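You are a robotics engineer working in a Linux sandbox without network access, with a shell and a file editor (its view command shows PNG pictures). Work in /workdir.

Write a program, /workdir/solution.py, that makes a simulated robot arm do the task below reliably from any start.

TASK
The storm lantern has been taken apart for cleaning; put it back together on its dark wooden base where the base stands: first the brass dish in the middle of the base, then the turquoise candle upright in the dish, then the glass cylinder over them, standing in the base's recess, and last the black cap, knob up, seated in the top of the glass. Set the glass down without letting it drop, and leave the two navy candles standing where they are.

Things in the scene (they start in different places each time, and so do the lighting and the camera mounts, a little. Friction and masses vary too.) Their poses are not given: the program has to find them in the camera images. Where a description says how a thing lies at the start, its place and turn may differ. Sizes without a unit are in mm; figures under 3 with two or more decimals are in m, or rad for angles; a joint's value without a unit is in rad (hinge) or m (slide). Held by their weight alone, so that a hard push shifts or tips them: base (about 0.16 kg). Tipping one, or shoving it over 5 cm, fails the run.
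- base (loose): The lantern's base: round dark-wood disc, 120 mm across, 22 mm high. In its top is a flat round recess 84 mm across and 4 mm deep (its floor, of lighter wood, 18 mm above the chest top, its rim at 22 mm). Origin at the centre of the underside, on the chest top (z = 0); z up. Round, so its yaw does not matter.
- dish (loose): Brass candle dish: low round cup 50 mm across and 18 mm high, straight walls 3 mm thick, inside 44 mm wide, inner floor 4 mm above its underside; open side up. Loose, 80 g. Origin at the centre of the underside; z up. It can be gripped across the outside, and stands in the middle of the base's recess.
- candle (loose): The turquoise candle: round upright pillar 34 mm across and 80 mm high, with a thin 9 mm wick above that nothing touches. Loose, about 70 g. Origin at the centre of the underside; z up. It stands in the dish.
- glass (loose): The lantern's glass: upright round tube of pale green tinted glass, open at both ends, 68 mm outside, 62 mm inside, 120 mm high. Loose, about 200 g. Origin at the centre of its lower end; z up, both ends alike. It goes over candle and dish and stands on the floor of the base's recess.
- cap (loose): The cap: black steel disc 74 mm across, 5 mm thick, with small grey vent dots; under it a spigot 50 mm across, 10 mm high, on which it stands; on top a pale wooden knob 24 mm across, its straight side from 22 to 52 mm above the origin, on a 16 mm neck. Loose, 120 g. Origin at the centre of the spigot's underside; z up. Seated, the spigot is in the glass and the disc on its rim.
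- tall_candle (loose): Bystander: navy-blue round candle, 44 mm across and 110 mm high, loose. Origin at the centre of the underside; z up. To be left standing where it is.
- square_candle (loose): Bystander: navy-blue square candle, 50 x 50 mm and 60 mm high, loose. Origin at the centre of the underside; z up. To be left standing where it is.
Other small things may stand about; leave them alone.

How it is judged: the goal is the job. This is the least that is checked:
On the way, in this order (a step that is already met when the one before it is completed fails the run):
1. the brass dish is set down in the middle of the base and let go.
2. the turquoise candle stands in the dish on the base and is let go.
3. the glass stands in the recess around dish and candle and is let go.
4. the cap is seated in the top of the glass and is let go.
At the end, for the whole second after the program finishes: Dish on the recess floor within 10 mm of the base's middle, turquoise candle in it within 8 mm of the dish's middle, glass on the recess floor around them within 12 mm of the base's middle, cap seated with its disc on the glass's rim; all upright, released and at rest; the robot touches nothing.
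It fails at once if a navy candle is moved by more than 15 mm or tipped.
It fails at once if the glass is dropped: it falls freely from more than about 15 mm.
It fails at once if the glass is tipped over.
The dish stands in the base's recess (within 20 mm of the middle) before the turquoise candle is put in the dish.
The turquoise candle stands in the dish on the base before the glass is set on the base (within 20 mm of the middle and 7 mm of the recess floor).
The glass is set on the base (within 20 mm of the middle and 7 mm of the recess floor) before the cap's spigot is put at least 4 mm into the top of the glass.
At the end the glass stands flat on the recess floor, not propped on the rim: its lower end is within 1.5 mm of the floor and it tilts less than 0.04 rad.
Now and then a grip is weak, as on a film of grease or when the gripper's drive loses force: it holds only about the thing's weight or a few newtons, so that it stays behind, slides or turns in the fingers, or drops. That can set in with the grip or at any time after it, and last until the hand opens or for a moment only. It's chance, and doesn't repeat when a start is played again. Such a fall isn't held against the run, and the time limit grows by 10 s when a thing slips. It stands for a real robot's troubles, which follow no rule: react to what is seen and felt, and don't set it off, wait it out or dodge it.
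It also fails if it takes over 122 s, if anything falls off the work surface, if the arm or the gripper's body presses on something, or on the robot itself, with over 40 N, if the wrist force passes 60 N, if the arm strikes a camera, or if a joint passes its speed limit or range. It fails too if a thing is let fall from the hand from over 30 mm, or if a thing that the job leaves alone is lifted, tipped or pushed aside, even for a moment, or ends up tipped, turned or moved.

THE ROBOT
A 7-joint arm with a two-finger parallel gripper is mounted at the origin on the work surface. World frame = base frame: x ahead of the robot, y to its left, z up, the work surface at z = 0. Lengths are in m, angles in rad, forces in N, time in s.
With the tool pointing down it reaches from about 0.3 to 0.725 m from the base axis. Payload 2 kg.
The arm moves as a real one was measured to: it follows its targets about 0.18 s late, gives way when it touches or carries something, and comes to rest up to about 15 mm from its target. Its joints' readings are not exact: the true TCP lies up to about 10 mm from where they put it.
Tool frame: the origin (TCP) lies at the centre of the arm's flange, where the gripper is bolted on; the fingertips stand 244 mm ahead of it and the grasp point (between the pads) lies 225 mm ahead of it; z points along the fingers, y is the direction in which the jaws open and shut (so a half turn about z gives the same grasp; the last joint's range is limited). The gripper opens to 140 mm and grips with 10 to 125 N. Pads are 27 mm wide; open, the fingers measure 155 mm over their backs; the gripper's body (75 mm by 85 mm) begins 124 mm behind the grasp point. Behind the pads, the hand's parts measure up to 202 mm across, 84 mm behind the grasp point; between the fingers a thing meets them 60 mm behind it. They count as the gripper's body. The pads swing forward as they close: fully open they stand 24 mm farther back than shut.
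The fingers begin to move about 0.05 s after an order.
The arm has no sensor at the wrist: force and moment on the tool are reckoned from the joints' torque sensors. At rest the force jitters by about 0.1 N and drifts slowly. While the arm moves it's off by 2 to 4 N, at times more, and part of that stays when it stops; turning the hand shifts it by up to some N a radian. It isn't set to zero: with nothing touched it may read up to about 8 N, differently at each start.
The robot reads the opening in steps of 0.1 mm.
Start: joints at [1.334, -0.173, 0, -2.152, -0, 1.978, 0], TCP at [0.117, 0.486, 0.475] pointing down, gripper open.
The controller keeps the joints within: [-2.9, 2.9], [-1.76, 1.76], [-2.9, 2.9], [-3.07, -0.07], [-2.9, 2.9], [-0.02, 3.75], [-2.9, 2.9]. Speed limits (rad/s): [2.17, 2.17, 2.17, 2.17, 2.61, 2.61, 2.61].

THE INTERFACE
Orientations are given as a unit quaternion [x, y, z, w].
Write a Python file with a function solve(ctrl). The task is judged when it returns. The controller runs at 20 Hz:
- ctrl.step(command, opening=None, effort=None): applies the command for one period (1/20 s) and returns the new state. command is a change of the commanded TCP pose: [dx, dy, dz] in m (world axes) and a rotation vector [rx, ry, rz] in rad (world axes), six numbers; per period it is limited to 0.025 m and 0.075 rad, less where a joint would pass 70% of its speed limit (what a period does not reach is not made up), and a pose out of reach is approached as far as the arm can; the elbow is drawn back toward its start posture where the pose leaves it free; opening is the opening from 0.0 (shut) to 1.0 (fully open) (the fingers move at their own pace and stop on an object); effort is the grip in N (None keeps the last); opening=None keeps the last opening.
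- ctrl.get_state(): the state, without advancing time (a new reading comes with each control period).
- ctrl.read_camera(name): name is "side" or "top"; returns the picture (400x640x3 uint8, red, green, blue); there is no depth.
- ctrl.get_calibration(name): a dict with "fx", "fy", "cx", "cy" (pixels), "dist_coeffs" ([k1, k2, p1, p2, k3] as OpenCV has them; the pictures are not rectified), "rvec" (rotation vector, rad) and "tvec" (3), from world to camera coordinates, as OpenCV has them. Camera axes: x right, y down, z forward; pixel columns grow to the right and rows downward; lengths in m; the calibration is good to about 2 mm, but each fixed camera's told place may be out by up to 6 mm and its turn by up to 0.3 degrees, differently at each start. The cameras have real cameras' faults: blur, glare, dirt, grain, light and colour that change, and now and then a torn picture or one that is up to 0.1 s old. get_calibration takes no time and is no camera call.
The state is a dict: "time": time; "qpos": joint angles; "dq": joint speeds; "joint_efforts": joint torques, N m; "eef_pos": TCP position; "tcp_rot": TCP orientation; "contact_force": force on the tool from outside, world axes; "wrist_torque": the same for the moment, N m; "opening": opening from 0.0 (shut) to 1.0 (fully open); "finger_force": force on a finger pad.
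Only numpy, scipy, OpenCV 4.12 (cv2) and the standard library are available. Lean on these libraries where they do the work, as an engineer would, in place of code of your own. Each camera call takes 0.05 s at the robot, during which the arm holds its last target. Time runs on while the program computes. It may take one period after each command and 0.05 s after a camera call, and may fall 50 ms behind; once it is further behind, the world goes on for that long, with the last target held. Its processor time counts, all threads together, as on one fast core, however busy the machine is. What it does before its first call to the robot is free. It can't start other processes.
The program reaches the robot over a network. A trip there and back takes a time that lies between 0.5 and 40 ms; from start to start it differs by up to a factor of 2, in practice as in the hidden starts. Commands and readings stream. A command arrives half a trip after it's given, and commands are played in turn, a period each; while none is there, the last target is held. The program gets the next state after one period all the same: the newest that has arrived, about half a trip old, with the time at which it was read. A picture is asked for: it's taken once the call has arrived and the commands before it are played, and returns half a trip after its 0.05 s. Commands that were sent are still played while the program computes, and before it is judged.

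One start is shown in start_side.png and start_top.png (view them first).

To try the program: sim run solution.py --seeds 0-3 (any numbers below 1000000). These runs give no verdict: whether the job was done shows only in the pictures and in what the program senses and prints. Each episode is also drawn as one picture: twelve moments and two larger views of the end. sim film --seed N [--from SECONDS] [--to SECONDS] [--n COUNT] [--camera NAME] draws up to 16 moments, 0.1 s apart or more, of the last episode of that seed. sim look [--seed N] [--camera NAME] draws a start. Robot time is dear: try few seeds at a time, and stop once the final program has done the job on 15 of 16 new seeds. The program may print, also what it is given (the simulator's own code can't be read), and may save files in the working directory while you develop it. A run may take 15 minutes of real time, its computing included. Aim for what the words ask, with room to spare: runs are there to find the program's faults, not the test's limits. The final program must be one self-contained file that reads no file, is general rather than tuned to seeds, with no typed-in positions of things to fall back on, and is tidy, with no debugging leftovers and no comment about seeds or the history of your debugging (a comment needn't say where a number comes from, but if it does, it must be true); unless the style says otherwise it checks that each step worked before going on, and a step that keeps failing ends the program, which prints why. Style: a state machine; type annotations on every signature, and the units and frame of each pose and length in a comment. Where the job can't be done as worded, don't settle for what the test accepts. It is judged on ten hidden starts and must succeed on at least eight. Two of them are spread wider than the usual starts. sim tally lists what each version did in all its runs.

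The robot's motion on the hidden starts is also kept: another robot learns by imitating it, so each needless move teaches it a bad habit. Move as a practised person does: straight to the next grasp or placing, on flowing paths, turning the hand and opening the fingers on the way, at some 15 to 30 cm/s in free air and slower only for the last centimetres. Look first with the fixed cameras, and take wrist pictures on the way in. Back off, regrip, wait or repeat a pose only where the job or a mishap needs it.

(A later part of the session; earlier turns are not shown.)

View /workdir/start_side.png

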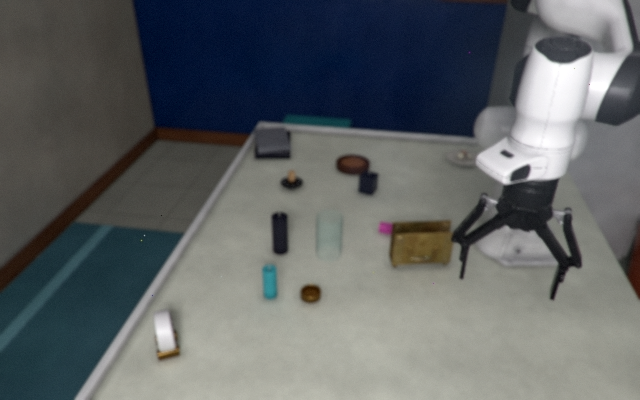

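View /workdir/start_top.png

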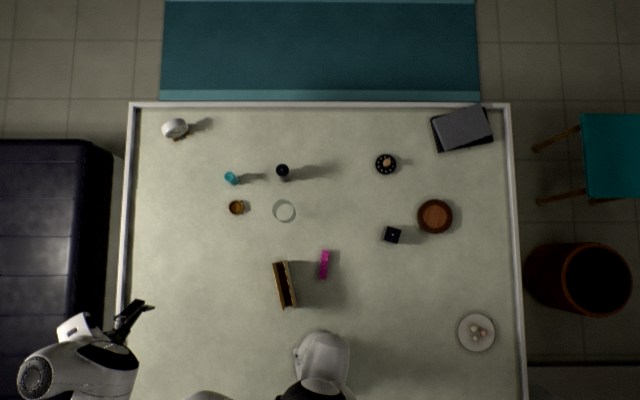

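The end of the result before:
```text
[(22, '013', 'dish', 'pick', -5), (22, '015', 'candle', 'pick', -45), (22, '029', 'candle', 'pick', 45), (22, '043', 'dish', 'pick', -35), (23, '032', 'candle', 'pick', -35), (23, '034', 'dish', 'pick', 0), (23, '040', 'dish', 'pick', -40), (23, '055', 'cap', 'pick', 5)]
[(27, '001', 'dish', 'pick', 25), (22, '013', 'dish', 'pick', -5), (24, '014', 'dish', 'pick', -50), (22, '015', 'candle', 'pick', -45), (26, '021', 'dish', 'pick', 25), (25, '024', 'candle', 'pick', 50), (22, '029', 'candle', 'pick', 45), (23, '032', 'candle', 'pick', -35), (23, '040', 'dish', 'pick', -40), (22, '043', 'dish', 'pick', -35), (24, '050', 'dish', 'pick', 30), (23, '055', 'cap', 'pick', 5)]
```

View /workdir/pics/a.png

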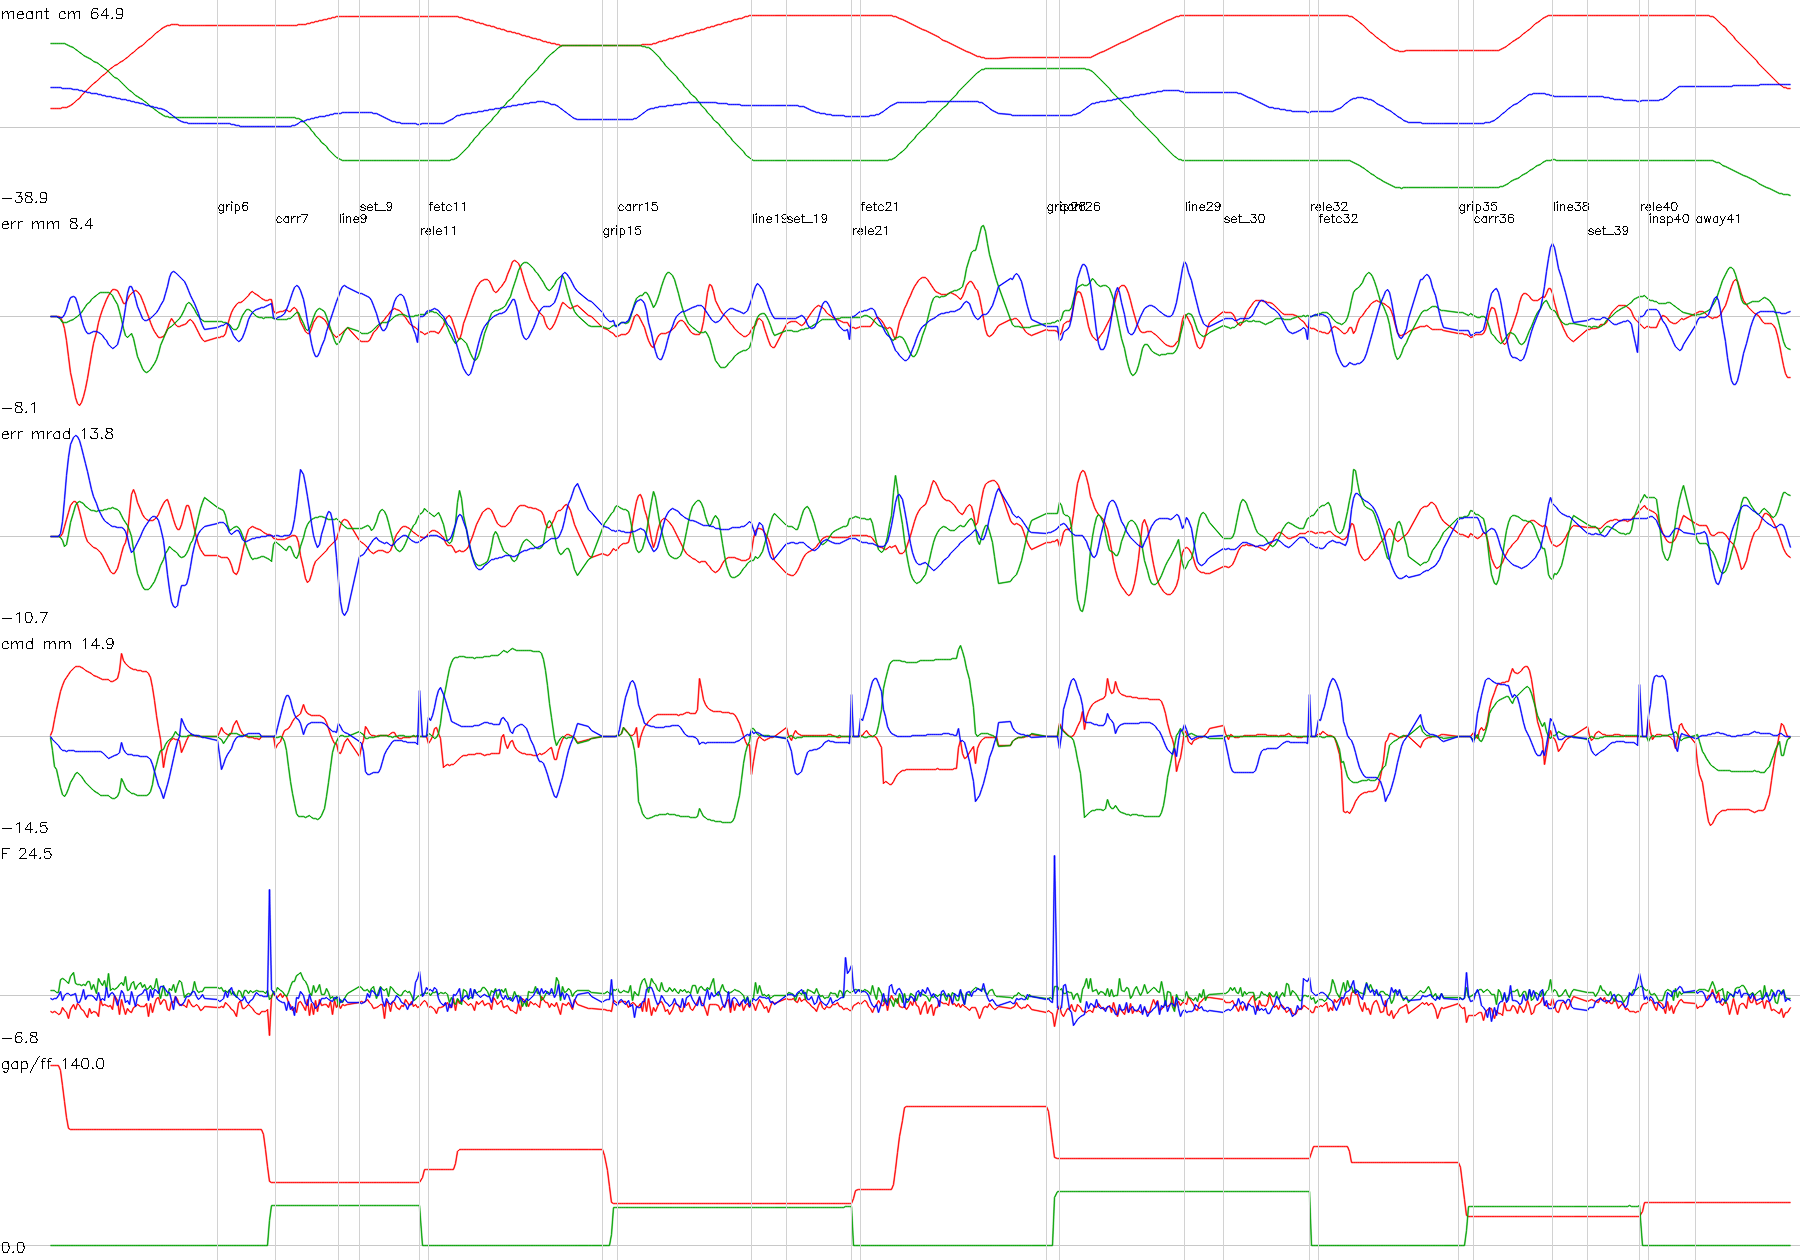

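```bash
cd /workdir; cat src/d_motion.py src/e_job.py; awk 'length>110{print FILENAME": "FNR": "length}' solution.py; python3 -m pyflakes solution.py
```

```bash
cd /workdir; sed -n '/^def trace/,$p' src/b_vision.py
```

```text


# ---------------------------------------------------------------------------- planning moves
# The hand's place is that of its "tip": the point where the shut fingertips meet.
# An obstacle is an upright cylinder, given as a row: x, y, radius, top (m, world).

PERIOD = 0.05  # s
TIP = np.array([0.0, 0.0, SHUT_TIP])  # m, tool
CRUISE, CLIMB, APPROACH, CREEP, TOUCH = 0.28, 0.20, 0.12, 0.04, 0.018  # m/s
TURN_RATE = 0.9  # rad/s
HEADROOM = 0.032  # m kept above obstacles


def clearance(place: Array, yaw: float, gap: float, obstacles: Array) -> float:
    """The least room (m) beside the hand when its tip is at `place` (m, world), turned by `yaw` (rad)."""
    offset = np.abs((obstacles[:, :2] - place[:2]) @ rotation([0, 0, yaw])[:2, :2])
    fingertips = place[2] + SHUT_TIP - tip_reach(gap)
    room = np.inf
    for level, half_x, half_y in ((0.0, PAD_HALF_WIDTH, gap / 2 + PAD_THICKNESS + 0.004),
                                  (PAD_LENGTH, LINK_HALF_WIDTH, gap / 2 + LINK_OVERHANG)):
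        distance = np.linalg.norm(np.maximum(offset - [half_x, half_y], 0), axis=1) - obstacles[:, 2]
        room = min(room, distance[obstacles[:, 3] > fingertips + level - 0.012].min(initial=np.inf))
    return float(room)


def best_yaw(place: Array, gap: float, obstacles: Array, liked: float) -> float:
    """The yaw (rad) nearest to `liked` that leaves the hand ample room at `place` (m, world)."""
    return float(max(liked + np.radians(np.arange(-90, 91, 5)), key=lambda yaw: (
        min(clearance(place, yaw, gap, obstacles), 0.022) - 0.004 * abs(yaw - liked))))


def plan_route(start: Array, goal: Array, width: float, hang: float, rise: float, obstacles: Array) -> Array:
    """Waypoints of the tip (m, world): straight up, the shortest arch over the obstacles, straight down.

    The fingers or their load reach `width` (m) to the sides, and the load `hang` (m) below the tip.
    The first leg goes up by `rise` (m) at least.
    """
    share = np.linspace(0, 1, 41)
    track = start[:2] + share[:, None] * (goal - start)[:2]
    reach = np.linalg.norm(track, axis=1)
    track *= np.maximum(1, min(0.46, reach[0], reach[-1]) / reach)[:, None]  # keeps off the arm's own base
    room = np.linalg.norm(track[:, None] - obstacles[:, :2], axis=2) - obstacles[:, 2] - width
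    lowest = np.where(room < 0.025, obstacles[:, 3] + hang,
                      np.where(room < 0.025 + LINK_OVERHANG, obstacles[:, 3] - PAD_LENGTH, 0))
    lowest = np.maximum(lowest.max(axis=1, initial=0), hang) + HEADROOM
    lowest[[0, -1]] = np.maximum(lowest[[0, -1]], [start[2] + rise, goal[2]])
    outline = np.c_[np.r_[share, 0, 1], np.r_[lowest, -1, -1]]
    ridge = np.sort([i for i in ConvexHull(outline).vertices if i < len(share)])
    return np.vstack([start, np.c_[track, np.interp(share, share[ridge], lowest[ridge])], goal])


def smooth_path(waypoints: Array, durations: Array, blend: float) -> Array:
    """A row a period along waypoints whose legs take `durations` (s), corners rounded over `blend` (s)."""
    times = np.r_[0, np.cumsum(durations + 1e-9)]
    kernel = np.hanning(round(blend / PERIOD) + 2)[1:-1]
    ticks = np.arange(-len(kernel) + 2, np.ceil(times[-1] / PERIOD) + len(kernel)) * PERIOD
    return np.column_stack([np.convolve(np.interp(ticks, times, column), kernel / kernel.sum(), "valid")
                            for column in waypoints.T])


# ---------------------------------------------------------------------------- the arm


class Arm:
    """Steers the tip along targets in the true world, against the arm's lag and friction."""

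    # The share of a move that the arm still lags by, 1, 2, ... periods after it was ordered.
    LAG = np.array([1.0, 1.0, 0.96, 0.77, 0.52, 0.27, 0.08, -0.04, -0.09, -0.09, -0.07, -0.04, -0.02])
    # The arm's springs, dampers and dry friction, fitted to its recorded motion: those that act at the
    # flange (m and rad, world axes), and those that act in the joints.
    FLANGE_SPRINGS, FLANGE_DAMPERS = np.diag([400.0] * 3 + [14.0] * 3), np.diag([38.0] * 3 + [2.0] * 3)
    JOINT_SPRINGS, JOINT_DAMPERS = np.diag([34.0, 25, 42, 21, 29, 21, 8.4]), np.diag([4.0, 6, 5, 5, 3, 2, 1])
    FRICTION = np.array([0.65, 0.93, 0.41, 1.13, 0.85, 0.40, 0.52])  # N m
    ELBOW_RETURN = 0.8  # 1/s, at which the controller draws the third joint back to zero
    DAMPER_LAG = 0.12  # s, the part of the lag that is due to the dampers
    GAIN = 0.07  # share of the error that is added to the order each period
    URGE = 3.0  # 1/s, speed at which the tip is meant to make up its error, per unit of error
    BREAKAWAY = 0.01  # rad/s, joint speed from which friction is made up for nearly in full

    def __init__(self, ctrl: Any, belief: Belief) -> None:
        self.ctrl, self.belief = ctrl, belief
        self.state = ctrl.get_state()
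        self.target = self.pose()  # of the tip (world), like the next two
        self.ordered = self.target  # the target that the last order answered
        self.meant = self.target  # where an arm without friction would have got to by now
        self.moves = np.zeros((len(self.LAG), 6))  # the target's last changes, newest first
        self.push = np.zeros(6)  # by which the orders lead the target against friction (m and rad, world)
        self.error = np.zeros(6)  # from the true to the meant pose (m and rad, world)

    @property
    def joints(self) -> Array:
        """The joint readings (rad)."""
        return np.asarray(self.state["qpos"])

    @property
    def gap(self) -> float:
        """The distance (m) between the pads."""
        return float(self.state["opening"]) * FULL_GAP

    def pose(self) -> Array:
        """The tip's pose (world) by the best estimate."""
        return self.belief.tool(self.joints) @ make_pose(TIP)

    @staticmethod
    def difference(to: Array, start: Array) -> Array:
        """The shift (m) and rotation vector (rad) from one pose to another, in world axes."""
        turn = Rotation.from_matrix(to[:3, :3] @ start[:3, :3].T).as_rotvec()
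        return np.r_[to[:3, 3] - start[:3, 3], turn]

    @staticmethod
    def moved(pose: Array, change: Array) -> Array:
        """A pose changed by a shift (m) and a rotation vector (rad), in world axes."""
        return make_pose(pose[:3, 3] + change[:3], rotation(change[3:]) @ pose[:3, :3])

    def at_flange(self, change: Array) -> Array:
        """The flange's share of a small shift (m) and turn (rad) of the tip, all in world axes."""
        return np.r_[change[:3] - np.cross(change[3:], self.target[:3, :3] @ TIP), change[3:]]

    def drag(self, speed: Array, urge: Array) -> Array:
        """How far (m and rad, world) the order must lead to overcome the joints' friction.

        The tip is to move at `speed`, and at `urge` to make up its error (m/s and rad/s, world).
        """
        poses = np.array(link_poses(self.joints))
        axes, places = poses[:, :3, 2], poses[:, :3, 3]
        jacobian = np.vstack([np.cross(axes, places[-1] - places).T, axes.T])
        inverse = np.linalg.pinv(jacobian)
        elbow = (np.eye(7) - inverse @ jacobian)[2] * -self.ELBOW_RETURN * self.joints[2]
        rates = inverse @ self.at_flange(speed) + elbow
        springs = jacobian.T @ self.FLANGE_SPRINGS @ jacobian + self.JOINT_SPRINGS
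        dampers = jacobian.T @ self.FLANGE_DAMPERS @ jacobian + self.JOINT_DAMPERS
        torque = self.FRICTION * np.tanh((rates + inverse @ self.at_flange(urge)) / self.BREAKAWAY)
        return jacobian @ (np.linalg.solve(springs, torque + dampers @ rates) - self.DAMPER_LAG * rates)

    def step(self, target: Array, gap: float | None = None, effort: float | None = None,
             correct: bool = True) -> None:
        """One period toward a tip pose (world); in contact, `correct` is False so that no force builds up."""
        now = self.ctrl.get_state()
        idle = round((now["time"] - self.state["time"]) / PERIOD)  # periods spent on pictures
        self.moves = np.vstack([self.difference(target, self.target), np.zeros((idle, 6)), self.moves])
        self.moves = self.moves[:len(self.LAG)]
        if idle:
            self.state = now
            self.error = self.difference(self.moved(target, -self.LAG @ self.moves), self.pose())
        command = self.difference(target @ make_pose(-TIP), self.ordered @ make_pose(-TIP))
        if correct:
            more = (self.drag(self.moves[1:3].mean(axis=0) / PERIOD, self.URGE * self.error) - self.push) / 2
            self.push += more
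            command += more + self.GAIN * self.at_flange(self.error)
        self.state = self.ctrl.step(command, None if gap is None else gap / FULL_GAP, effort)
        self.target = self.ordered = target
        self.meant = self.moved(target, -self.LAG @ self.moves)
        self.error = self.difference(self.meant, self.pose())

    def rebase(self, before: Array) -> None:
        """Carries the targets along when the estimate of the tip's pose has changed from `before`."""
        change = self.difference(self.pose(), before)
        self.target, self.ordered = self.moved(self.target, change), self.moved(self.ordered, change)

    def halt(self) -> None:
        """Gives up a move down: the tip's present height becomes the target's."""
        self.target = make_pose([*self.target[:2, 3], self.pose()[2, 3]], self.target[:3, :3])
        self.moves[:, 2] = self.error[2] = 0.0


# ---------------------------------------------------------------------------- the job


@dataclass(frozen=True)
class Part:
    """How a part is gripped and where it goes."""

    name: str
    width: float  # m, where it is gripped
    grip_level: float  # m, of the fingertips above its origin
    effort: float  # N
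    guide: str  # what it has to fit into or over
    support: str  # what it rests on
    seat: float  # m, world z of its origin when in place
    mouth: float  # m, world z below which its origin only gets if it is lined up
    hover: float  # m, world z of its origin while it is being lined up
    play: float  # m, how far it may end up from the support's middle


PARTS = (Part("dish", 0.050, 0.006, 30.0, "base", "base", 0.018, 0.022, 0.080, 0.008),
         Part("candle", 0.034, 0.045, 30.0, "dish", "dish", 0.022, 0.036, 0.080, 0.007),
         Part("glass", 0.068, 0.075, 40.0, "dish", "base", 0.018, 0.036, 0.128, 0.008),
         Part("cap", 0.024, 0.025, 30.0, "glass", "glass", 0.128, 0.138, 0.152, 0.008))
GRIP_ROOM = 0.040  # m by which the jaws open wider than a part to take it
RELEASE_ROOM = 0.009  # m, the same to let it go
LEAST_LIKENESS = 0.3  # of a sighting that is believed
FIRST_LOOK = 0.025  # m, the tip stays this high until it has been seen at a part
SHADOW_PULL = 0.35  # pixels by which things on the work surface are sighted too low from the side
TOUCH_DRIFT = 0.0007  # m by which the tip gives way outward when it presses down
WEAK_GRIP = 4.0  # N on a pad
TRIES = 4  # of each step for each part


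class State(Enum):
    SURVEY = auto()
    FETCH = auto()
    GRIP = auto()
    CARRY = auto()
    LINE_UP = auto()
    SET_DOWN = auto()
    RELEASE = auto()
    RECOVER = auto()
    INSPECT = auto()
    DONE = auto()


class Seen(Enum):
    THERE = auto()
    MISSING = auto()
    HIDDEN = auto()


@dataclass(frozen=True)
class View:
    """A flattened picture, and how the robot stood when it was taken."""

    camera: str
    picture: Array
    joints: Array  # rad, as read
    gap: float  # m


class Failure(Exception):
    """The job cannot go on."""


class Lost(Exception):
    """The part is no longer between the fingers."""


class Assembly:
    """The state machine: each state is a method that does its step and returns the next state."""

    def __init__(self, ctrl: Any) -> None:
        self.ctrl = ctrl
        self.belief = Belief({name: Camera.from_calibration(name, ctrl.get_calibration(name))
                              for name in ("top", "side")})
        self.arm = Arm(ctrl, self.belief)
        self.clutter = np.zeros((0, 4))
        self.done = 0  # parts in place
        self.taken_from = np.zeros(3)  # m, world: where the part last stood
        self.blocked = False  # whether the last try to set a part down ended above its seat
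        self.yaw = 0.0  # rad, of the hand at its present station

    def run(self) -> None:
        """Steps through the states until the lantern stands, or a step has failed too often."""
        state, visits = State.SURVEY, Counter()
        while state is not State.DONE:
            visits[state, self.done] += 1
            if visits[state, self.done] > TRIES:
                raise Failure(f"{state.name} keeps failing for the {self.part.name}")
            try:
                state = getattr(self, state.name.lower())()
            except Lost:
                print(f"The {self.part.name} slipped out of the fingers.")
                state = State.RECOVER

    # ---- what is known

    @property
    def part(self) -> Part:
        """The part whose turn it is."""
        return PARTS[min(self.done, len(PARTS) - 1)]

    def place(self, name: str) -> Array:
        """A thing's origin (m, world)."""
        return self.belief.pose(name, self.arm.joints)[:3, 3]

    def obstacles(self, *leave_out: str) -> Array:
        """Everything that stands about, as obstacles."""
        rows = [[*self.place(name)[:2], thing.radius, self.place(name)[2] + thing.height]
                for name, thing in THINGS.items() if name not in (self.belief.held, *leave_out)]
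        return np.vstack([rows, self.clutter])

    def lantern(self) -> list[str]:
        """The base and the parts that are in place on it."""
        return ["base", *(part.name for part in PARTS[:self.done])]

    def tip_above_origin(self) -> float:
        """How far (m) the held part's origin hangs below the tip."""
        return float(self.belief.mean[Belief.PLACES[self.part.name]][2] - SHUT_TIP)

    def goal(self) -> Array:
        """Where (m, world) the present part's origin belongs: on its guide, toward the base's middle."""
        middle = 0.65 * self.place(self.part.guide) + 0.35 * self.place("base")
        return np.r_[middle[:2], self.part.seat]

    def facing(self, place: Array) -> float:
        """The yaw (rad) at which the jaws at `place` (m, world) point at the side camera.

        The jaws then centre a part in just the direction that this camera judges worst.
        """
        x, y, _ = self.belief.camera("side").place - place
        return float(np.arctan2(-x, y))

    def tip_pose_for(self, origin: Array) -> Array:
        """The tip's pose (world) that holds the part upright with its origin at `origin` (m, world)."""
        turn = pointing_down(self.yaw)
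        return make_pose(origin + turn @ (TIP - self.belief.mean[Belief.PLACES[self.part.name]]), turn)

    # ---- looking

    def photograph(self, camera: str) -> View:
        """A clean picture of the scene at rest."""
        frames = [self.ctrl.read_camera(camera) for _ in range(2)]
< truncated lines 311-366 >
...nd(max(spread) / 0.002))
            if self.take_in(view, name, seen) is Seen.MISSING:
                return False
            likeness += [seen.likeness] if seen else []
        return max(likeness, default=0.0) > 0.45

    def learn(self, function: Callable[[Array], Array], measured: Array | float, noise: Array | float) -> bool:
        """Belief.observe, with the arm's targets kept in step with the estimate."""
        before = self.arm.pose()
        accepted = self.belief.observe(function, measured, noise)
        self.arm.rebase(before)
        return accepted

    # ---- moving

    def check_grip(self) -> None:
        """Raises Lost if the fingers have closed on nothing."""
        if self.belief.held and self.arm.gap < self.part.width - 0.008:
            raise Lost

    def follow(self, path: Iterable[tuple[Array, float | None]], guard_from: int | None = None) -> bool:
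        """Follows tip poses (world) and gaps (m); from step `guard_from` on, stops at a touch and says so."""
        arm, forces, heights = self.arm, [], []
        for index, (pose, gap) in enumerate(path):
            arm.step(pose, gap)
            self.check_grip()
            forces.append(arm.state["contact_force"][2])
            heights.append((arm.pose()[2, 3], arm.meant[2, 3]))
            if guard_from is None or index < max(guard_from, 4):
                continue
            push = np.mean(forces[-2:]) - np.median(forces[-14:-3])
            sunk, meant = np.subtract(heights[-3], heights[-1])
            was_sinking = heights[max(-9, -len(heights))][0] - heights[-3][0] > 0.001
            if push > 7.0 or (push > 2.2 and was_sinking and sunk < 0.25 * meant):
                arm.halt()
                return True
        return False

    def settle(self, tolerance: float) -> None:
        """Waits, a second at most, until the tip rests within `tolerance` (m) of its target."""
        for _ in range(20):
            before = self.arm.pose()[:3, 3]
            self.follow([(self.arm.target, None)])
            now = self.arm.pose()[:3, 3]
            if np.linalg.norm(now - self.arm.target[:3, 3]) < tolerance and np.linalg.norm(now - before) < 0.0005:
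                return

    def travel(self, goal: Array, gap: float | None = None) -> bool:
        """Flies the tip to a pose (world), turning and opening to `gap` (m) on the way; True if it touched."""
        start, held = self.arm.target, self.belief.held
        width = max(max(self.arm.gap, gap or 0.0) / 2 + PAD_THICKNESS, THINGS[held].radius if held else 0.0)
        hang = max(self.tip_above_origin(), 0.0) if held else 0.0
        # A part that stays behind must have left the fingers before they move sideways.
        rise = THINGS[held].height - self.part.grip_level + 0.02 if held else 0.0
        route = plan_route(start[:3, 3], goal[:3, 3], width, hang, rise, self.obstacles())
        route = np.vstack([route[:-1], route[-1] + [0, 0, min(0.02, route[-2, 2] - route[-1, 2])], route[-1]])
        turn = Arm.difference(goal, start)[3:]
        turned = np.r_[0, np.linspace(0, 1, len(route) - 3), 1, 1]
        speeds = np.r_[CLIMB, np.full(len(route) - 4, CRUISE), CLIMB, APPROACH]
        durations = np.maximum(np.linalg.norm(np.diff(route, axis=0), axis=1) / speeds,
                               np.diff(turned) * np.linalg.norm(turn) / TURN_RATE)
        rows = smooth_path(np.c_[route, turned], durations, 0.45)
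        clear = np.argmax(rows[:, 3] > 0.02) + (4 if route[1, 2] > route[0, 2] else 0)  # the arm lags
        path = [(make_pose(row[:3], rotation(turn * row[3]) @ start[:3, :3]), gap if index >= clear else None)
                for index, row in enumerate(rows)]
        self.belief.loosen(Belief.HAND, [0.0007] * 3)
        return self.follow(path, guard_from=int(np.argmax(rows[:, 3] > 0.99)))

    def slide(self, legs: Sequence[tuple[Array, float]], guarded: bool = True) -> bool:
        """Moves the tip through nearby places (m, world), each at its speed (m/s); True if it touched."""
        start = self.arm.target
        route = np.vstack([start[:3, 3], *(place for place, _ in legs)])
        durations = np.linalg.norm(np.diff(route, axis=0), axis=1) / [speed for _, speed in legs]
        rows = smooth_path(route, durations, 0.25)
        return self.follow([(make_pose(row, start[:3, :3]), None) for row in rows], 0 if guarded else None)

    def set_fingers(self, gap: float, effort: float | None = None) -> None:
        """Moves the fingers toward `gap` (m) until they stop, with the arm held still."""
        for index in range(30):
            before = self.arm.gap
            self.arm.step(self.arm.target, gap, effort, correct=False)
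            if index >= 2 and abs(self.arm.gap - before) < 0.0005:
                return

    # ---- the states

    def survey(self) -> State:
        """Finds everything with both cameras, and ties the cameras to each other."""
        views = [self.photograph(camera) for camera in ("top", "side")]
        pictures = {view.camera: view.picture for view in views}
        found = find_things(self.belief.told, pictures, list(THINGS))
        for name, (place, _) in found.items():
            self.belief.restate(name, lambda _: place, (0.01, 0.01, 0.0))
        seen = {name: [] for name in THINGS}
        for view in views:
            for name in THINGS:
                seen[name].append(self.measure(view, name, 5))
        missing = [name for name in THINGS if Seen.THERE not in seen[name] or found[name][1] < 0.2]
        if missing:
            print("Not found:", ", ".join(missing))
            return State.SURVEY
        known = [solid for name, thing in THINGS.items() for solid in thing.at(make_pose(self.place(name)))]
        self.clutter = find_clutter({name: self.belief.camera(name) for name in pictures}, pictures, known)
        return State.FETCH

    def grip_place(self) -> Array:
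        """Where (m, world) the tip belongs for gripping the present part."""
        level = self.part.grip_level - (SHUT_TIP - tip_reach(self.part.width))
        return self.place(self.part.name) + [0, 0, level]

    def fetch(self) -> State:
        """Takes the open fingers to the part, and checks on the last one from there."""
        part, gap = self.part, self.part.width + GRIP_ROOM
        goal = self.grip_place()
        around = self.obstacles(part.name, *(self.lantern() if self.place(part.name)[2] > 0.01 else ()))
        self.yaw = best_yaw(goal, gap, around, self.facing(goal))
        goal[2] = max(goal[2], FIRST_LOOK)
        touched = self.travel(make_pose(goal, pointing_down(self.yaw)), gap)
        if touched:
            print(f"The fingers met something on the way to the {part.name}.")
            return State.RECOVER
        top = self.photograph("top") if self.done else None
        self.settle(0.003)
        side = self.photograph("side")
        self.measure(side, "fingers", 8)
        if top and not self.confirm([top, side], PARTS[self.done - 1]):
            self.done -= 1
            print(f"The {self.part.name} is not in its place.")
            return State.RECOVER
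        return State.GRIP

    def grip(self) -> State:
        """Centres the fingers on the part and closes them."""
        part, arm, belief = self.part, self.arm, self.belief
        goal, here = self.grip_place(), arm.pose()[:3, 3]
        if np.linalg.norm(goal - here) > 0.004:
            if not self.slide([(goal + [0, 0, max(0.0, 0.6 * (here - goal)[2])], APPROACH), (goal, 0.05)]):
                self.settle(0.002)
        self.set_fingers(0.0, part.effort)
        if not -0.006 < arm.gap - part.width < 0.003:
            print(f"The fingers did not close on the {part.name}.")
            return State.RECOVER
        if arm.state["finger_force"] < WEAK_GRIP:
            print(f"The grip on the {part.name} is too weak to lift it.")
            self.set_fingers(part.width + RELEASE_ROOM)
            return State.GRIP
        joints, self.taken_from = arm.joints, self.place(part.name)

        def in_hand(x: Array) -> Array:  # the jaws have centred it
            return (np.linalg.inv(belief.tool(joints, x)) @ belief.pose(part.name, joints, x))[:3, 3] * [1, 0, 1]

        belief.restate(part.name, in_hand, (0.001, 0.0003, 0.001))
        belief.held, belief.turn_in_hand = part.name, pointing_down(0.0)
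        return State.CARRY

    def carry(self) -> State:
        """Takes the part to above its place."""
        part, goal = self.part, self.goal()
        seated = goal + [0, 0, self.tip_above_origin()]
        self.yaw = best_yaw(seated, part.width + RELEASE_ROOM, self.obstacles(*self.lantern()), self.facing(goal))
        goal[2] = part.hover
        self.travel(self.tip_pose_for(goal))
        return State.LINE_UP

    def line_up(self) -> State:
        """Measures where the fingers and the part really are, and whether it has slid in them."""
        name = self.part.name
        self.settle(0.004)
        side = self.photograph("side")
        self.measure(side, "fingers")
        near, far = self.look_for(side, name, 3), self.look_for(side, name, 14)
        if near and far and far.likeness > max(near.likeness + 0.03, 0.45):
            near = far
        if self.take_in(side, name, near) is Seen.MISSING and near.likeness > 0.45:
            print(f"The {name} has slid in the fingers.")
            self.belief.loosen(Belief.PLACES[name], (0.004, 0.0, 0.02))
            self.take_in(side, name, near)
        if self.blocked:
            self.measure(side, self.part.guide, 6)
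        return State.SET_DOWN

    def set_down(self) -> State:
        """Lowers the part until it is felt to rest, and checks that it has got down to its seat."""
        part, belief = self.part, self.belief
        seat = self.tip_pose_for(self.goal())[:3, 3]
        seat[:2] -= TOUCH_DRIFT * seat[:2] / np.linalg.norm(seat[:2])
        above = self.arm.target[2, 3] - seat[2]
        legs = ((above - 0.003, CREEP), (part.mouth - part.seat + 0.008, APPROACH), (0.005, CREEP),
                (-0.008, TOUCH), (-0.020, CREEP))  # m above the seat, and the speed down to there
        self.slide([(seat + [0, 0, min(level, above - 0.003)], speed) for level, speed in legs])
        joints = self.arm.joints

        def height(x: Array) -> Array:
            return belief.pose(part.name, joints, x)[2, 3]

        excess = height(belief.mean) - part.seat
        self.blocked = excess > max(0.6 * (part.mouth - part.seat), 0.007)
        if self.blocked:
            print(f"The {part.name} stopped {excess * 1000:.0f} mm above its seat.")
            belief.loosen(Belief.PLACES[part.name], (0.003, 0.001, 0.006))
            belief.loosen(Belief.PLACES[part.guide], (0.004, 0.004, 0.0))
            rise = max(part.hover - part.seat - excess, 0.02)
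            self.slide([(self.arm.target[:3, 3] + [0, 0, rise], APPROACH)], guarded=False)
            return State.LINE_UP
        if abs(excess) > 2.5 * belief.deviation(height):  # it has slid a little in the fingers
            belief.loosen(Belief.PLACES[part.name], (0.0, 0.0, 0.02))
        self.learn(height, part.seat, 0.0004 ** 2)
        return State.RELEASE

    def release(self) -> State:
        """Lets go of the part."""
        part, belief, joints = self.part, self.belief, self.arm.joints
        belief.restate(part.name, lambda x: belief.pose(part.name, joints, x)[:3, 3], (0.001, 0.001, 0.0))
        belief.held = None
        self.set_fingers(part.width + RELEASE_ROOM)
        if self.arm.gap < part.width + RELEASE_ROOM / 2:
            raise Failure(f"the fingers do not let go of the {part.name}")
        self.taken_from = self.place(part.name)
        self.done += 1
        return State.FETCH if self.done < len(PARTS) else State.INSPECT

    def inspect(self) -> State:
        """Draws the hand back and checks the cap."""
        self.slide([(self.arm.target[:3, 3] + [0, 0, 0.08], CLIMB)], guarded=False)
        self.settle(0.006)
        if self.confirm([self.photograph("side")], self.part):
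            return State.DONE
        self.done -= 1
        print("The cap is not in its place.")
        return State.RECOVER

    def recover(self) -> State:
        """Finds the part again after a mishap."""
        part, belief, arm = self.part, self.belief, self.arm
        last_seen = self.place(part.name)
        belief.held = None
        self.set_fingers(max(arm.gap, part.width + GRIP_ROOM))
        if np.linalg.norm((arm.pose()[:3, 3] - self.taken_from)[:2]) < 0.08 and self.taken_from[2] < 0.01:
            self.settle(0.005)  # it may simply have stayed behind
            if self.relocate([self.photograph("side")], self.taken_from, (0.004, 0.004, 0.0)):
                return State.FETCH

        belief.restate(part.name, lambda _: last_seen, (0.0, 0.0, 0.0))
        bearing = np.arctan2(last_seen[1], last_seen[0]) - 0.75  # out of both cameras' way
        aside = np.array([0.45 * np.cos(bearing), 0.45 * np.sin(bearing), 0.22])
        self.travel(make_pose(aside, arm.target[:3, :3]), part.width + GRIP_ROOM)
        self.settle(0.01)
        views = [self.photograph(camera) for camera in ("top", "side")]
        for name in self.lantern():  # a falling part may have knocked them
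            belief.loosen(Belief.PLACES[name], (0.003, 0.003, 0.0))
            for view in views:
                self.measure(view, name)

        goal = self.goal()
        if np.linalg.norm((last_seen - goal)[:2]) < 0.08:
            if self.relocate(views, goal, (0.015, 0.015, 0.005)):
                off = self.place(part.name) - goal
                if np.linalg.norm(off[:2]) > part.play - 0.002 or off[2] > (part.mouth - part.seat) / 2:
                    return State.FETCH
                self.learn(lambda x: x[Belief.PLACES[part.name]][2], part.seat, 0.0004 ** 2)
                self.done += 1
                return State.FETCH if self.done < len(PARTS) else State.DONE
        others = self.obstacles(part.name)
        room = np.linalg.norm(GRID[..., None, :2] - others[:, :2], axis=3) - others[:, 2]
        allowed = IN_REACH & (room.min(axis=2) > 0.005) & (np.linalg.norm((GRID - last_seen)[..., :2], axis=2) < 0.3)
        place, _ = find_things({view.camera: belief.camera(view.camera) for view in views},
                               {view.camera: view.picture for view in views}, [part.name], allowed)[part.name]
        if self.relocate(views, place, (0.006, 0.006, 0.0)):
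            return State.FETCH
        raise Failure(f"the {part.name} is nowhere to be seen standing upright")


def solve(ctrl: Any) -> None:
    """Puts the lantern together, or prints why it could not."""
    try:
        Assembly(ctrl).run()
        print("The lantern is assembled.")
    except Failure as failure:
        print(f"Stopped: {failure}.")
solution.py: 317: 115
solution.py: 507: 117
solution.py: 954: 117
solution.py: 982: 111
solution.py: 1020: 114
solution.py: 1024: 111
solution.py: 1125: 113
solution.py: 1135: 114
solution.py: 1240: 117
```

```text
def trace(solid: Solid, eye: Array, rays: Array) -> tuple[Array, Array]:
    """Where rays (3 x n, world) from `eye` (m, world) first meet a solid.

    Returns the distances in ray lengths (inf for a miss) and the faces met. For a clear tube the
    latter gives way to the number of walls crossed, as it is and weighted by how grazing the ray is.
    """
    turn = solid.pose[:3, :3].T
    o = (turn @ (eye - solid.pose[:3, 3])).tolist()
    d = turn.astype(np.float32) @ rays

    def slab(axis: int, low: float, high: float) -> tuple[Array, Array]:
        first, second = (low - o[axis]) / d[axis], (high - o[axis]) / d[axis]
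        return np.minimum(first, second), np.maximum(first, second)

    def circle(radius: float) -> tuple[Array, Array]:
        half = np.sqrt(radius ** 2 * square - aside ** 2) / square
        return nearest - half, nearest + half

    with np.errstate(divide="ignore", invalid="ignore"):
        top, bottom = slab(2, solid.low, solid.high)
        square, aside = d[0] ** 2 + d[1] ** 2, o[0] * d[1] - o[1] * d[0]
        nearest = -(o[0] * d[0] + o[1] * d[1]) / square
        if solid.half_y:
            across, along = slab(0, -solid.radius, solid.radius), slab(1, -solid.half_y, solid.half_y)
            near, far = np.maximum(across[0], along[0]), np.minimum(across[1], along[1])
            face = np.zeros(len(near), int)
        else:
            near, far = circle(solid.radius)
            face = (near > top) * (1 + (aside > 0))
        enter, leave = np.maximum(near, top), np.minimum(far, bottom)
        if solid.clear:
            walls = sum((top < wall) & (wall < bottom) for wall in (near, far))
            facing = (far - near) * square / (2 * solid.radius * np.sqrt(square + d[2] ** 2))
            return np.where(walls > 0, enter, np.inf), np.stack([walls, walls * (1 - facing) ** 2], 1)
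        if solid.bore:
            bore_near, bore_far = circle(solid.bore)
            inside = (bore_near < enter) & (enter < bore_far)
            enter, face = np.where(inside, bore_far, enter), np.where(inside, 3 + (aside > 0), face)
        return np.where(enter < leave, enter, np.inf), face


class Window:
    """A rectangle of a camera's picture, in which solids can be drawn."""

    def __init__(self, camera: Camera, around: Sequence[Solid], margin: int, fineness: int) -> None:
        """Frames `around` with `margin` pixels to spare; casts `fineness` squared rays a pixel."""
        self.camera, self.fineness = camera, fineness
        pixels = camera.project(np.vstack([solid.corners() for solid in around]))
        self.corner = np.floor(pixels.min(0)).astype(int) - margin
        self.size = np.ceil(pixels.max(0)).astype(int) + margin - self.corner  # width, height
        width, height = self.size
        grid = np.dstack(np.meshgrid(np.arange(width), np.arange(height))) + self.corner
        rays = camera.rays(grid).reshape(height, width, 3).astype(np.float32)
        self.rays = np.moveaxis(cv2.resize(rays, None, fx=fineness, fy=fineness), 2, 0)
        rows, columns = np.indices(self.rays.shape[1:]) // fineness
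        self.pixel_of_ray = rows * width + columns

    def cut(self, picture: Array, extra: int = 0) -> Array:
        """The window's part of a picture, with `extra` pixels all round."""
        centre = self.corner + (self.size - 1) / 2
        size = tuple((self.size + 2 * extra).tolist())
        return np.dstack([cv2.getRectSubPix(plane, size, tuple(centre)) for plane in cv2.split(picture)])

    def hits(self, solids: Sequence[Solid]) -> list[tuple[tuple[slice, slice], Array, Array]]:
        """For each solid: the rays that come near it, and their distances and faces."""
        found = []
        for solid in solids:
            pixels = (self.camera.project(solid.corners()) - self.corner) * self.fineness
            low, high = (np.clip(p, 0, self.size * self.fineness).astype(int)
                         for p in (pixels.min(0), pixels.max(0) + self.fineness + 1))
            region = slice(low[1], high[1]), slice(low[0], high[0])
            rays = self.rays[:, region[0], region[1]]
            distance, face = trace(solid, self.camera.place, rays.reshape(3, -1))
            found.append((region, distance.reshape(rays.shape[1:]), face.reshape(rays.shape[1:] + face.shape[1:])))
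        return found

    def cover(self, solids: Sequence[Solid], hits: list[tuple[Any, Array, Array]]) -> Array:
        """The share of each pixel (height x width x layers) that each face of each solid takes.

        A clear tube's layers hold its even and its grazing tint: before the surface, then before solids.
        """
        count, layers = int(self.size.prod()), FACES * len(solids) + 1
        depth = np.full(self.rays.shape[1:], np.inf, np.float32)
        layer = np.full(depth.shape, layers - 1)
        total = np.zeros(count * layers, np.float32)
        for index in np.argsort([solid.clear for solid in solids]):
            region, distance, face = hits[index]
            nearer = distance < depth[region]
            if solids[index].clear:
                slot = self.pixel_of_ray[region] * layers + FACES * index + 2 * np.isfinite(depth[region])
                total += np.bincount((slot[nearer, None] + [0, 1]).ravel(), face[nearer].ravel(), len(total))
            else:
                depth[region][nearer] = distance[nearer]
                layer[region][nearer] = FACES * index + face[nearer]
        total += np.bincount((self.pixel_of_ray * layers + layer).ravel(), minlength=len(total))
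        return total.reshape(self.size[1], self.size[0], layers)[..., :-1] / self.fineness ** 2


def palette(solids: Sequence[Solid]) -> Array:
    """What each layer of Window.cover is expected to add to the surface's colour."""
    colours = np.repeat([[solid.colour or FINGER_BLACK] for solid in solids], FACES, axis=1) - 1.0
    for faces, solid in zip(colours, solids):
        if solid.clear:
            faces[1:4] = GLASS_GRAZING, faces[0] + 0.12, (0, 0, 0)
    return colours.reshape(-1, 3).astype(np.float32)


def bloom(layers: Array, solids: Sequence[Solid], blur: float) -> Array:
    """What a picture gains along outlines because its blur (pixels) mixes light, not pixel values."""
    colours = palette(solids) * np.repeat([not solid.clear for solid in solids], FACES)[:, None]
    light = cv2.GaussianBlur(1 + layers @ ((1 + colours) ** GAMMA - 1), (0, 0), blur)
    return np.maximum(light, 0) ** (1 / GAMMA) - cv2.GaussianBlur(1 + layers @ colours, (0, 0), blur)


def correlate(image: Array, template: Array) -> Array:
    """The products of a template with each part of an image, summed over the channels."""
    return sum(cv2.matchTemplate(plane, pattern, cv2.TM_CCORR)
               for plane, pattern in zip(cv2.split(image), cv2.split(template)))


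@dataclass(frozen=True)
class Sighting:
    """Where a point of a body was seen."""

    pixel: Array
    covariance: Array  # pixels squared
    likeness: float  # correlation between the picture and the body's model, up to 1


def sight(camera: Camera, picture: Array, body: Sequence[Solid], point: Array,
          others: Sequence[Solid], search: int) -> Sighting | None:
    """Fits a body to a flattened picture and tells where its `point` (m, world) appears.

    The body is sought within `search` pixels of its given pose, among the `others`. Every face's
    colour is fitted too. Returns None if the body is hidden.
    """
    window = Window(camera, [solid for solid in body if solid.colour], 7, 3)
    blur = BLUR[camera.name]
    nearby = [(solid, hit) for solid, hit in zip(others, window.hits(others))
              if np.isfinite(hit[1]).any()]
    others = [solid for solid, _ in nearby]
    solids = [*body, *others]
    usual = palette(solids) @ OPPONENTS
    own = np.arange(len(usual)) < FACES * len(body)
    hiding = np.repeat([solid.colour is None for solid in solids], FACES)

    def cover(shift: Array, around: list[Any]) -> Array:
        return window.cover(solids, window.hits(shifted(body, camera.step(point, shift))) + around)

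    def in_view(layers: Array) -> Array:
        hidden = (layers[..., hiding].sum(2) > 0).astype(np.uint8)
        return 1 - cv2.GaussianBlur(cv2.dilate(hidden, np.ones((5, 5))).astype(np.float32), (0, 0), 1)

    # Whole pixels: correlate what the body adds to the scene with what the others leave unexplained.
    layers = cover(np.zeros(2), [hit for _, hit in nearby])
    alone = window.cover(body, window.hits(body))[..., ~hiding[own]].sum()
    if (layers[..., own & ~hiding].sum(2) * in_view(layers)).sum() < 0.15 * alone:
        return None
    wide = Window(camera, [solid for solid in body if solid.colour], 7 + search, 2)
    scenery = np.zeros((*wide.size[::-1], 3), np.float32)
    if others:
        scenery = wide.cover(others, wide.hits(others)) @ usual[~own]
    inner = slice(search, -search), slice(search, -search)
    template = edges(layers @ usual - scenery[inner], blur) * in_view(layers)[..., None] ** 2
    rest = edges(wide.cut(picture) @ OPPONENTS) - edges(scenery, blur)
    scores = correlate(rest, template)
    start = np.array(cv2.minMaxLoc(scores)[3]) - search

    # Fractions of a pixel: Gauss-Newton on the shift and the colours, outliers weighted down.
    body = shifted(body, camera.step(point, start))
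    window = Window(camera, [solid for solid in body if solid.colour], 7, 3)
    around = window.hits(others)
    outlines = edges(window.cut(picture, 4) @ OPPONENTS)[4:-4, 4:-4]
    shift, colours, slopes = np.zeros(2), usual.copy(), None
    for _ in range(3):
        layers = cover(shift, around)
        if slopes is None:
            used = layers.sum((0, 1)) > 0.3
            slopes = [(cover(step, around) - cover(-step, around))[..., used] * 1.5
                      for step in np.eye(2) / 3]
            near = cv2.dilate((layers[..., own & ~hiding].sum(2) > 0).astype(np.uint8), np.ones((7, 7)))
            mask = (near * in_view(layers) ** 2).ravel()
            rows, weight = mask > 0.05, mask[mask > 0.05]
            colours, prior = colours[used], usual[used]
        seen = (outlines - edges(bloom(layers, solids, blur) @ OPPONENTS)).reshape(-1, 3)[rows]
        basis = edges(np.ascontiguousarray(layers[..., used]), blur).reshape(len(mask), -1)[rows]
        for _ in range(2):
            normal = basis.T @ (basis * weight[:, None]) + 0.02 * np.eye(len(prior))
            colours = prior + np.linalg.solve(normal, basis.T @ ((seen - basis @ prior) * weight[:, None]))
            misfit = seen - basis @ colours
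            size = np.sum(misfit ** 2, axis=1)
            weight = mask[rows] / (1 + size / (4 * np.median(size) + 1e-6))
        slope = np.stack([edges(s @ colours.astype(np.float32), blur).reshape(-1, 3)[rows] for s in slopes])
        slope -= basis @ np.linalg.solve(normal, basis.T @ (slope * weight[:, None]))
        information = np.einsum("inc,jnc,n->ij", slope, slope, weight) + 1e-6 * np.eye(2)
        shift += np.clip(np.linalg.solve(information, np.einsum("inc,nc,n->i", slope, misfit, weight)), -1, 1)

    mine = (own & ~hiding)[used]
    model, left = basis[:, mine] @ prior[mine], seen - basis[:, ~mine] @ colours[~mine]
    model, left = model * mask[rows, None], left * mask[rows, None]
    likeness = float(np.sum(model * left) / (np.linalg.norm(model) * np.linalg.norm(left) + 1e-9))
    # The factor allows for neighbouring pixels erring together.
    covariance = 15 * np.average(size, weights=weight) * np.linalg.inv(information)
    return Sighting(camera.project(point)[0] + start + shift, covariance, likeness)


# ---------------------------------------------------------------------------- searching the surface

GRID_STEP = 0.005  # m
GRID_X = np.arange(0.20, 0.80, GRID_STEP)  # m, world
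GRID_Y = np.arange(-0.60, 0.60, GRID_STEP)  # m, world
GRID = np.dstack(np.meshgrid(GRID_X, GRID_Y, [0.0], indexing="ij")).reshape(len(GRID_X), -1, 3)
IN_REACH = np.abs(np.linalg.norm(GRID, axis=2) - 0.53) < 0.24
BORDER = 100  # pixels added around a picture, for things that reach over its edge
TILE = 30  # grid steps over which a thing looks much the same


def likeness_map(camera: Camera, image: Array, pixels: Array, thing: Thing, allowed: Array) -> Array:
    """For each allowed grid point (seen at `pixels`), how like the thing standing there the edges look."""
    result = np.zeros(GRID.shape[:2], np.float32)
    for i in range(0, len(GRID_X), TILE):
        for j in range(0, len(GRID_Y), TILE):
            tile = slice(i, i + TILE), slice(j, j + TILE)
            if not allowed[tile].any():
                continue
            middle = GRID[tile].mean((0, 1))
            solids = thing.at(make_pose(middle))
            window = Window(camera, solids, 4, 2)
            drawn = window.cover(solids, window.hits(solids)) @ palette(solids) @ OPPONENTS
            template = edges(drawn, BLUR[camera.name])
            corners = (pixels[tile] + window.corner - camera.project(middle)[0]).astype(np.float32)
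            low = np.maximum(corners.min((0, 1)).astype(int), 0)
            high = corners.max((0, 1)).astype(int) + 2 + window.size
            part = image[low[1]:high[1], low[0]:high[0]]
            if part.shape[0] < template.shape[0] or part.shape[1] < template.shape[1]:
                continue
            product = correlate(part, template)
            energy = cv2.boxFilter(np.sum(part ** 2, axis=2), -1, tuple(window.size.tolist()),
                                   anchor=(0, 0), normalize=False)[:product.shape[0], :product.shape[1]]
            power = float(np.sum(template ** 2))
            scores = product / np.sqrt(power * (energy + 0.05 * power))
            result[tile] = cv2.remap(scores, corners - low.astype(np.float32), None, cv2.INTER_LINEAR)
    return result * allowed


def find_things(cameras: dict[str, Camera], pictures: dict[str, Array], names: Sequence[str],
                allowed: Array = IN_REACH) -> dict[str, tuple[Array, float]]:
    """The rough place (m, world) and the likeness of each named thing on the work surface."""
    pixels = {name: camera.project(GRID).reshape(*GRID.shape[:2], 2) for name, camera in cameras.items()}
    images = {name: np.pad(edges(picture @ OPPONENTS), ((BORDER,) * 2, (BORDER,) * 2, (0, 0)))
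              for name, picture in pictures.items()}
    maps = {}
    for name in names:
        top, side = (likeness_map(cameras[view], images[view], pixels[view] + BORDER, THINGS[name], allowed)
                     for view in ("top", "side"))
        maps[name] = (top + cv2.dilate(side, np.ones((9, 5)))) / 2
    found = {}
    while maps:
        name = max(maps, key=lambda n: maps[n].max())
        scores = maps.pop(name)
        place = GRID[np.unravel_index(scores.argmax(), scores.shape)]
        found[name] = place, float(scores.max())
        for other in maps:
            maps[other][np.linalg.norm(GRID - place, axis=2) < THINGS[name].radius + THINGS[other].radius - 0.01] = 0
    return found


def find_clutter(cameras: dict[str, Camera], pictures: dict[str, Array], known: Sequence[Solid]) -> Array:
    """Other things that stand about, as obstacles: where both views show something above the surface."""
    masks = {}
    for name, picture in pictures.items():
        explained = np.zeros(picture.shape[:2], np.uint8)
        for solid in known:
            outline = cv2.convexHull(np.rint(cameras[name].project(solid.corners())).astype(np.int32))
            cv2.fillConvexPoly(explained, outline, 1)
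        colour = cv2.blur(picture, (3, 3)) @ OPPONENTS
        striking = (colour[..., 0] < 0.25) | (np.hypot(colour[..., 1], colour[..., 2]) > 0.2)
        masks[name] = striking & (cv2.dilate(explained, np.ones((7, 7))) == 0)
    points = GRID[::2, ::2].reshape(-1, 3)
    tops = np.zeros(len(points))
    standing = np.arange(len(points))
    for height in np.arange(0.02, 0.2, 0.02):
        for name in ("top", "side"):
            if len(standing):
                pixels = np.rint(cameras[name].project(points[standing] + [0, 0, height])).astype(int)
                u, v = np.clip(pixels, 0, np.array(masks[name].shape[::-1]) - 1).T
                standing = standing[masks[name][v, u]]
        tops[standing] = height + 0.02
    return np.c_[points[:, :2], np.full(len(points), 0.01), tops][tops > 0]
```

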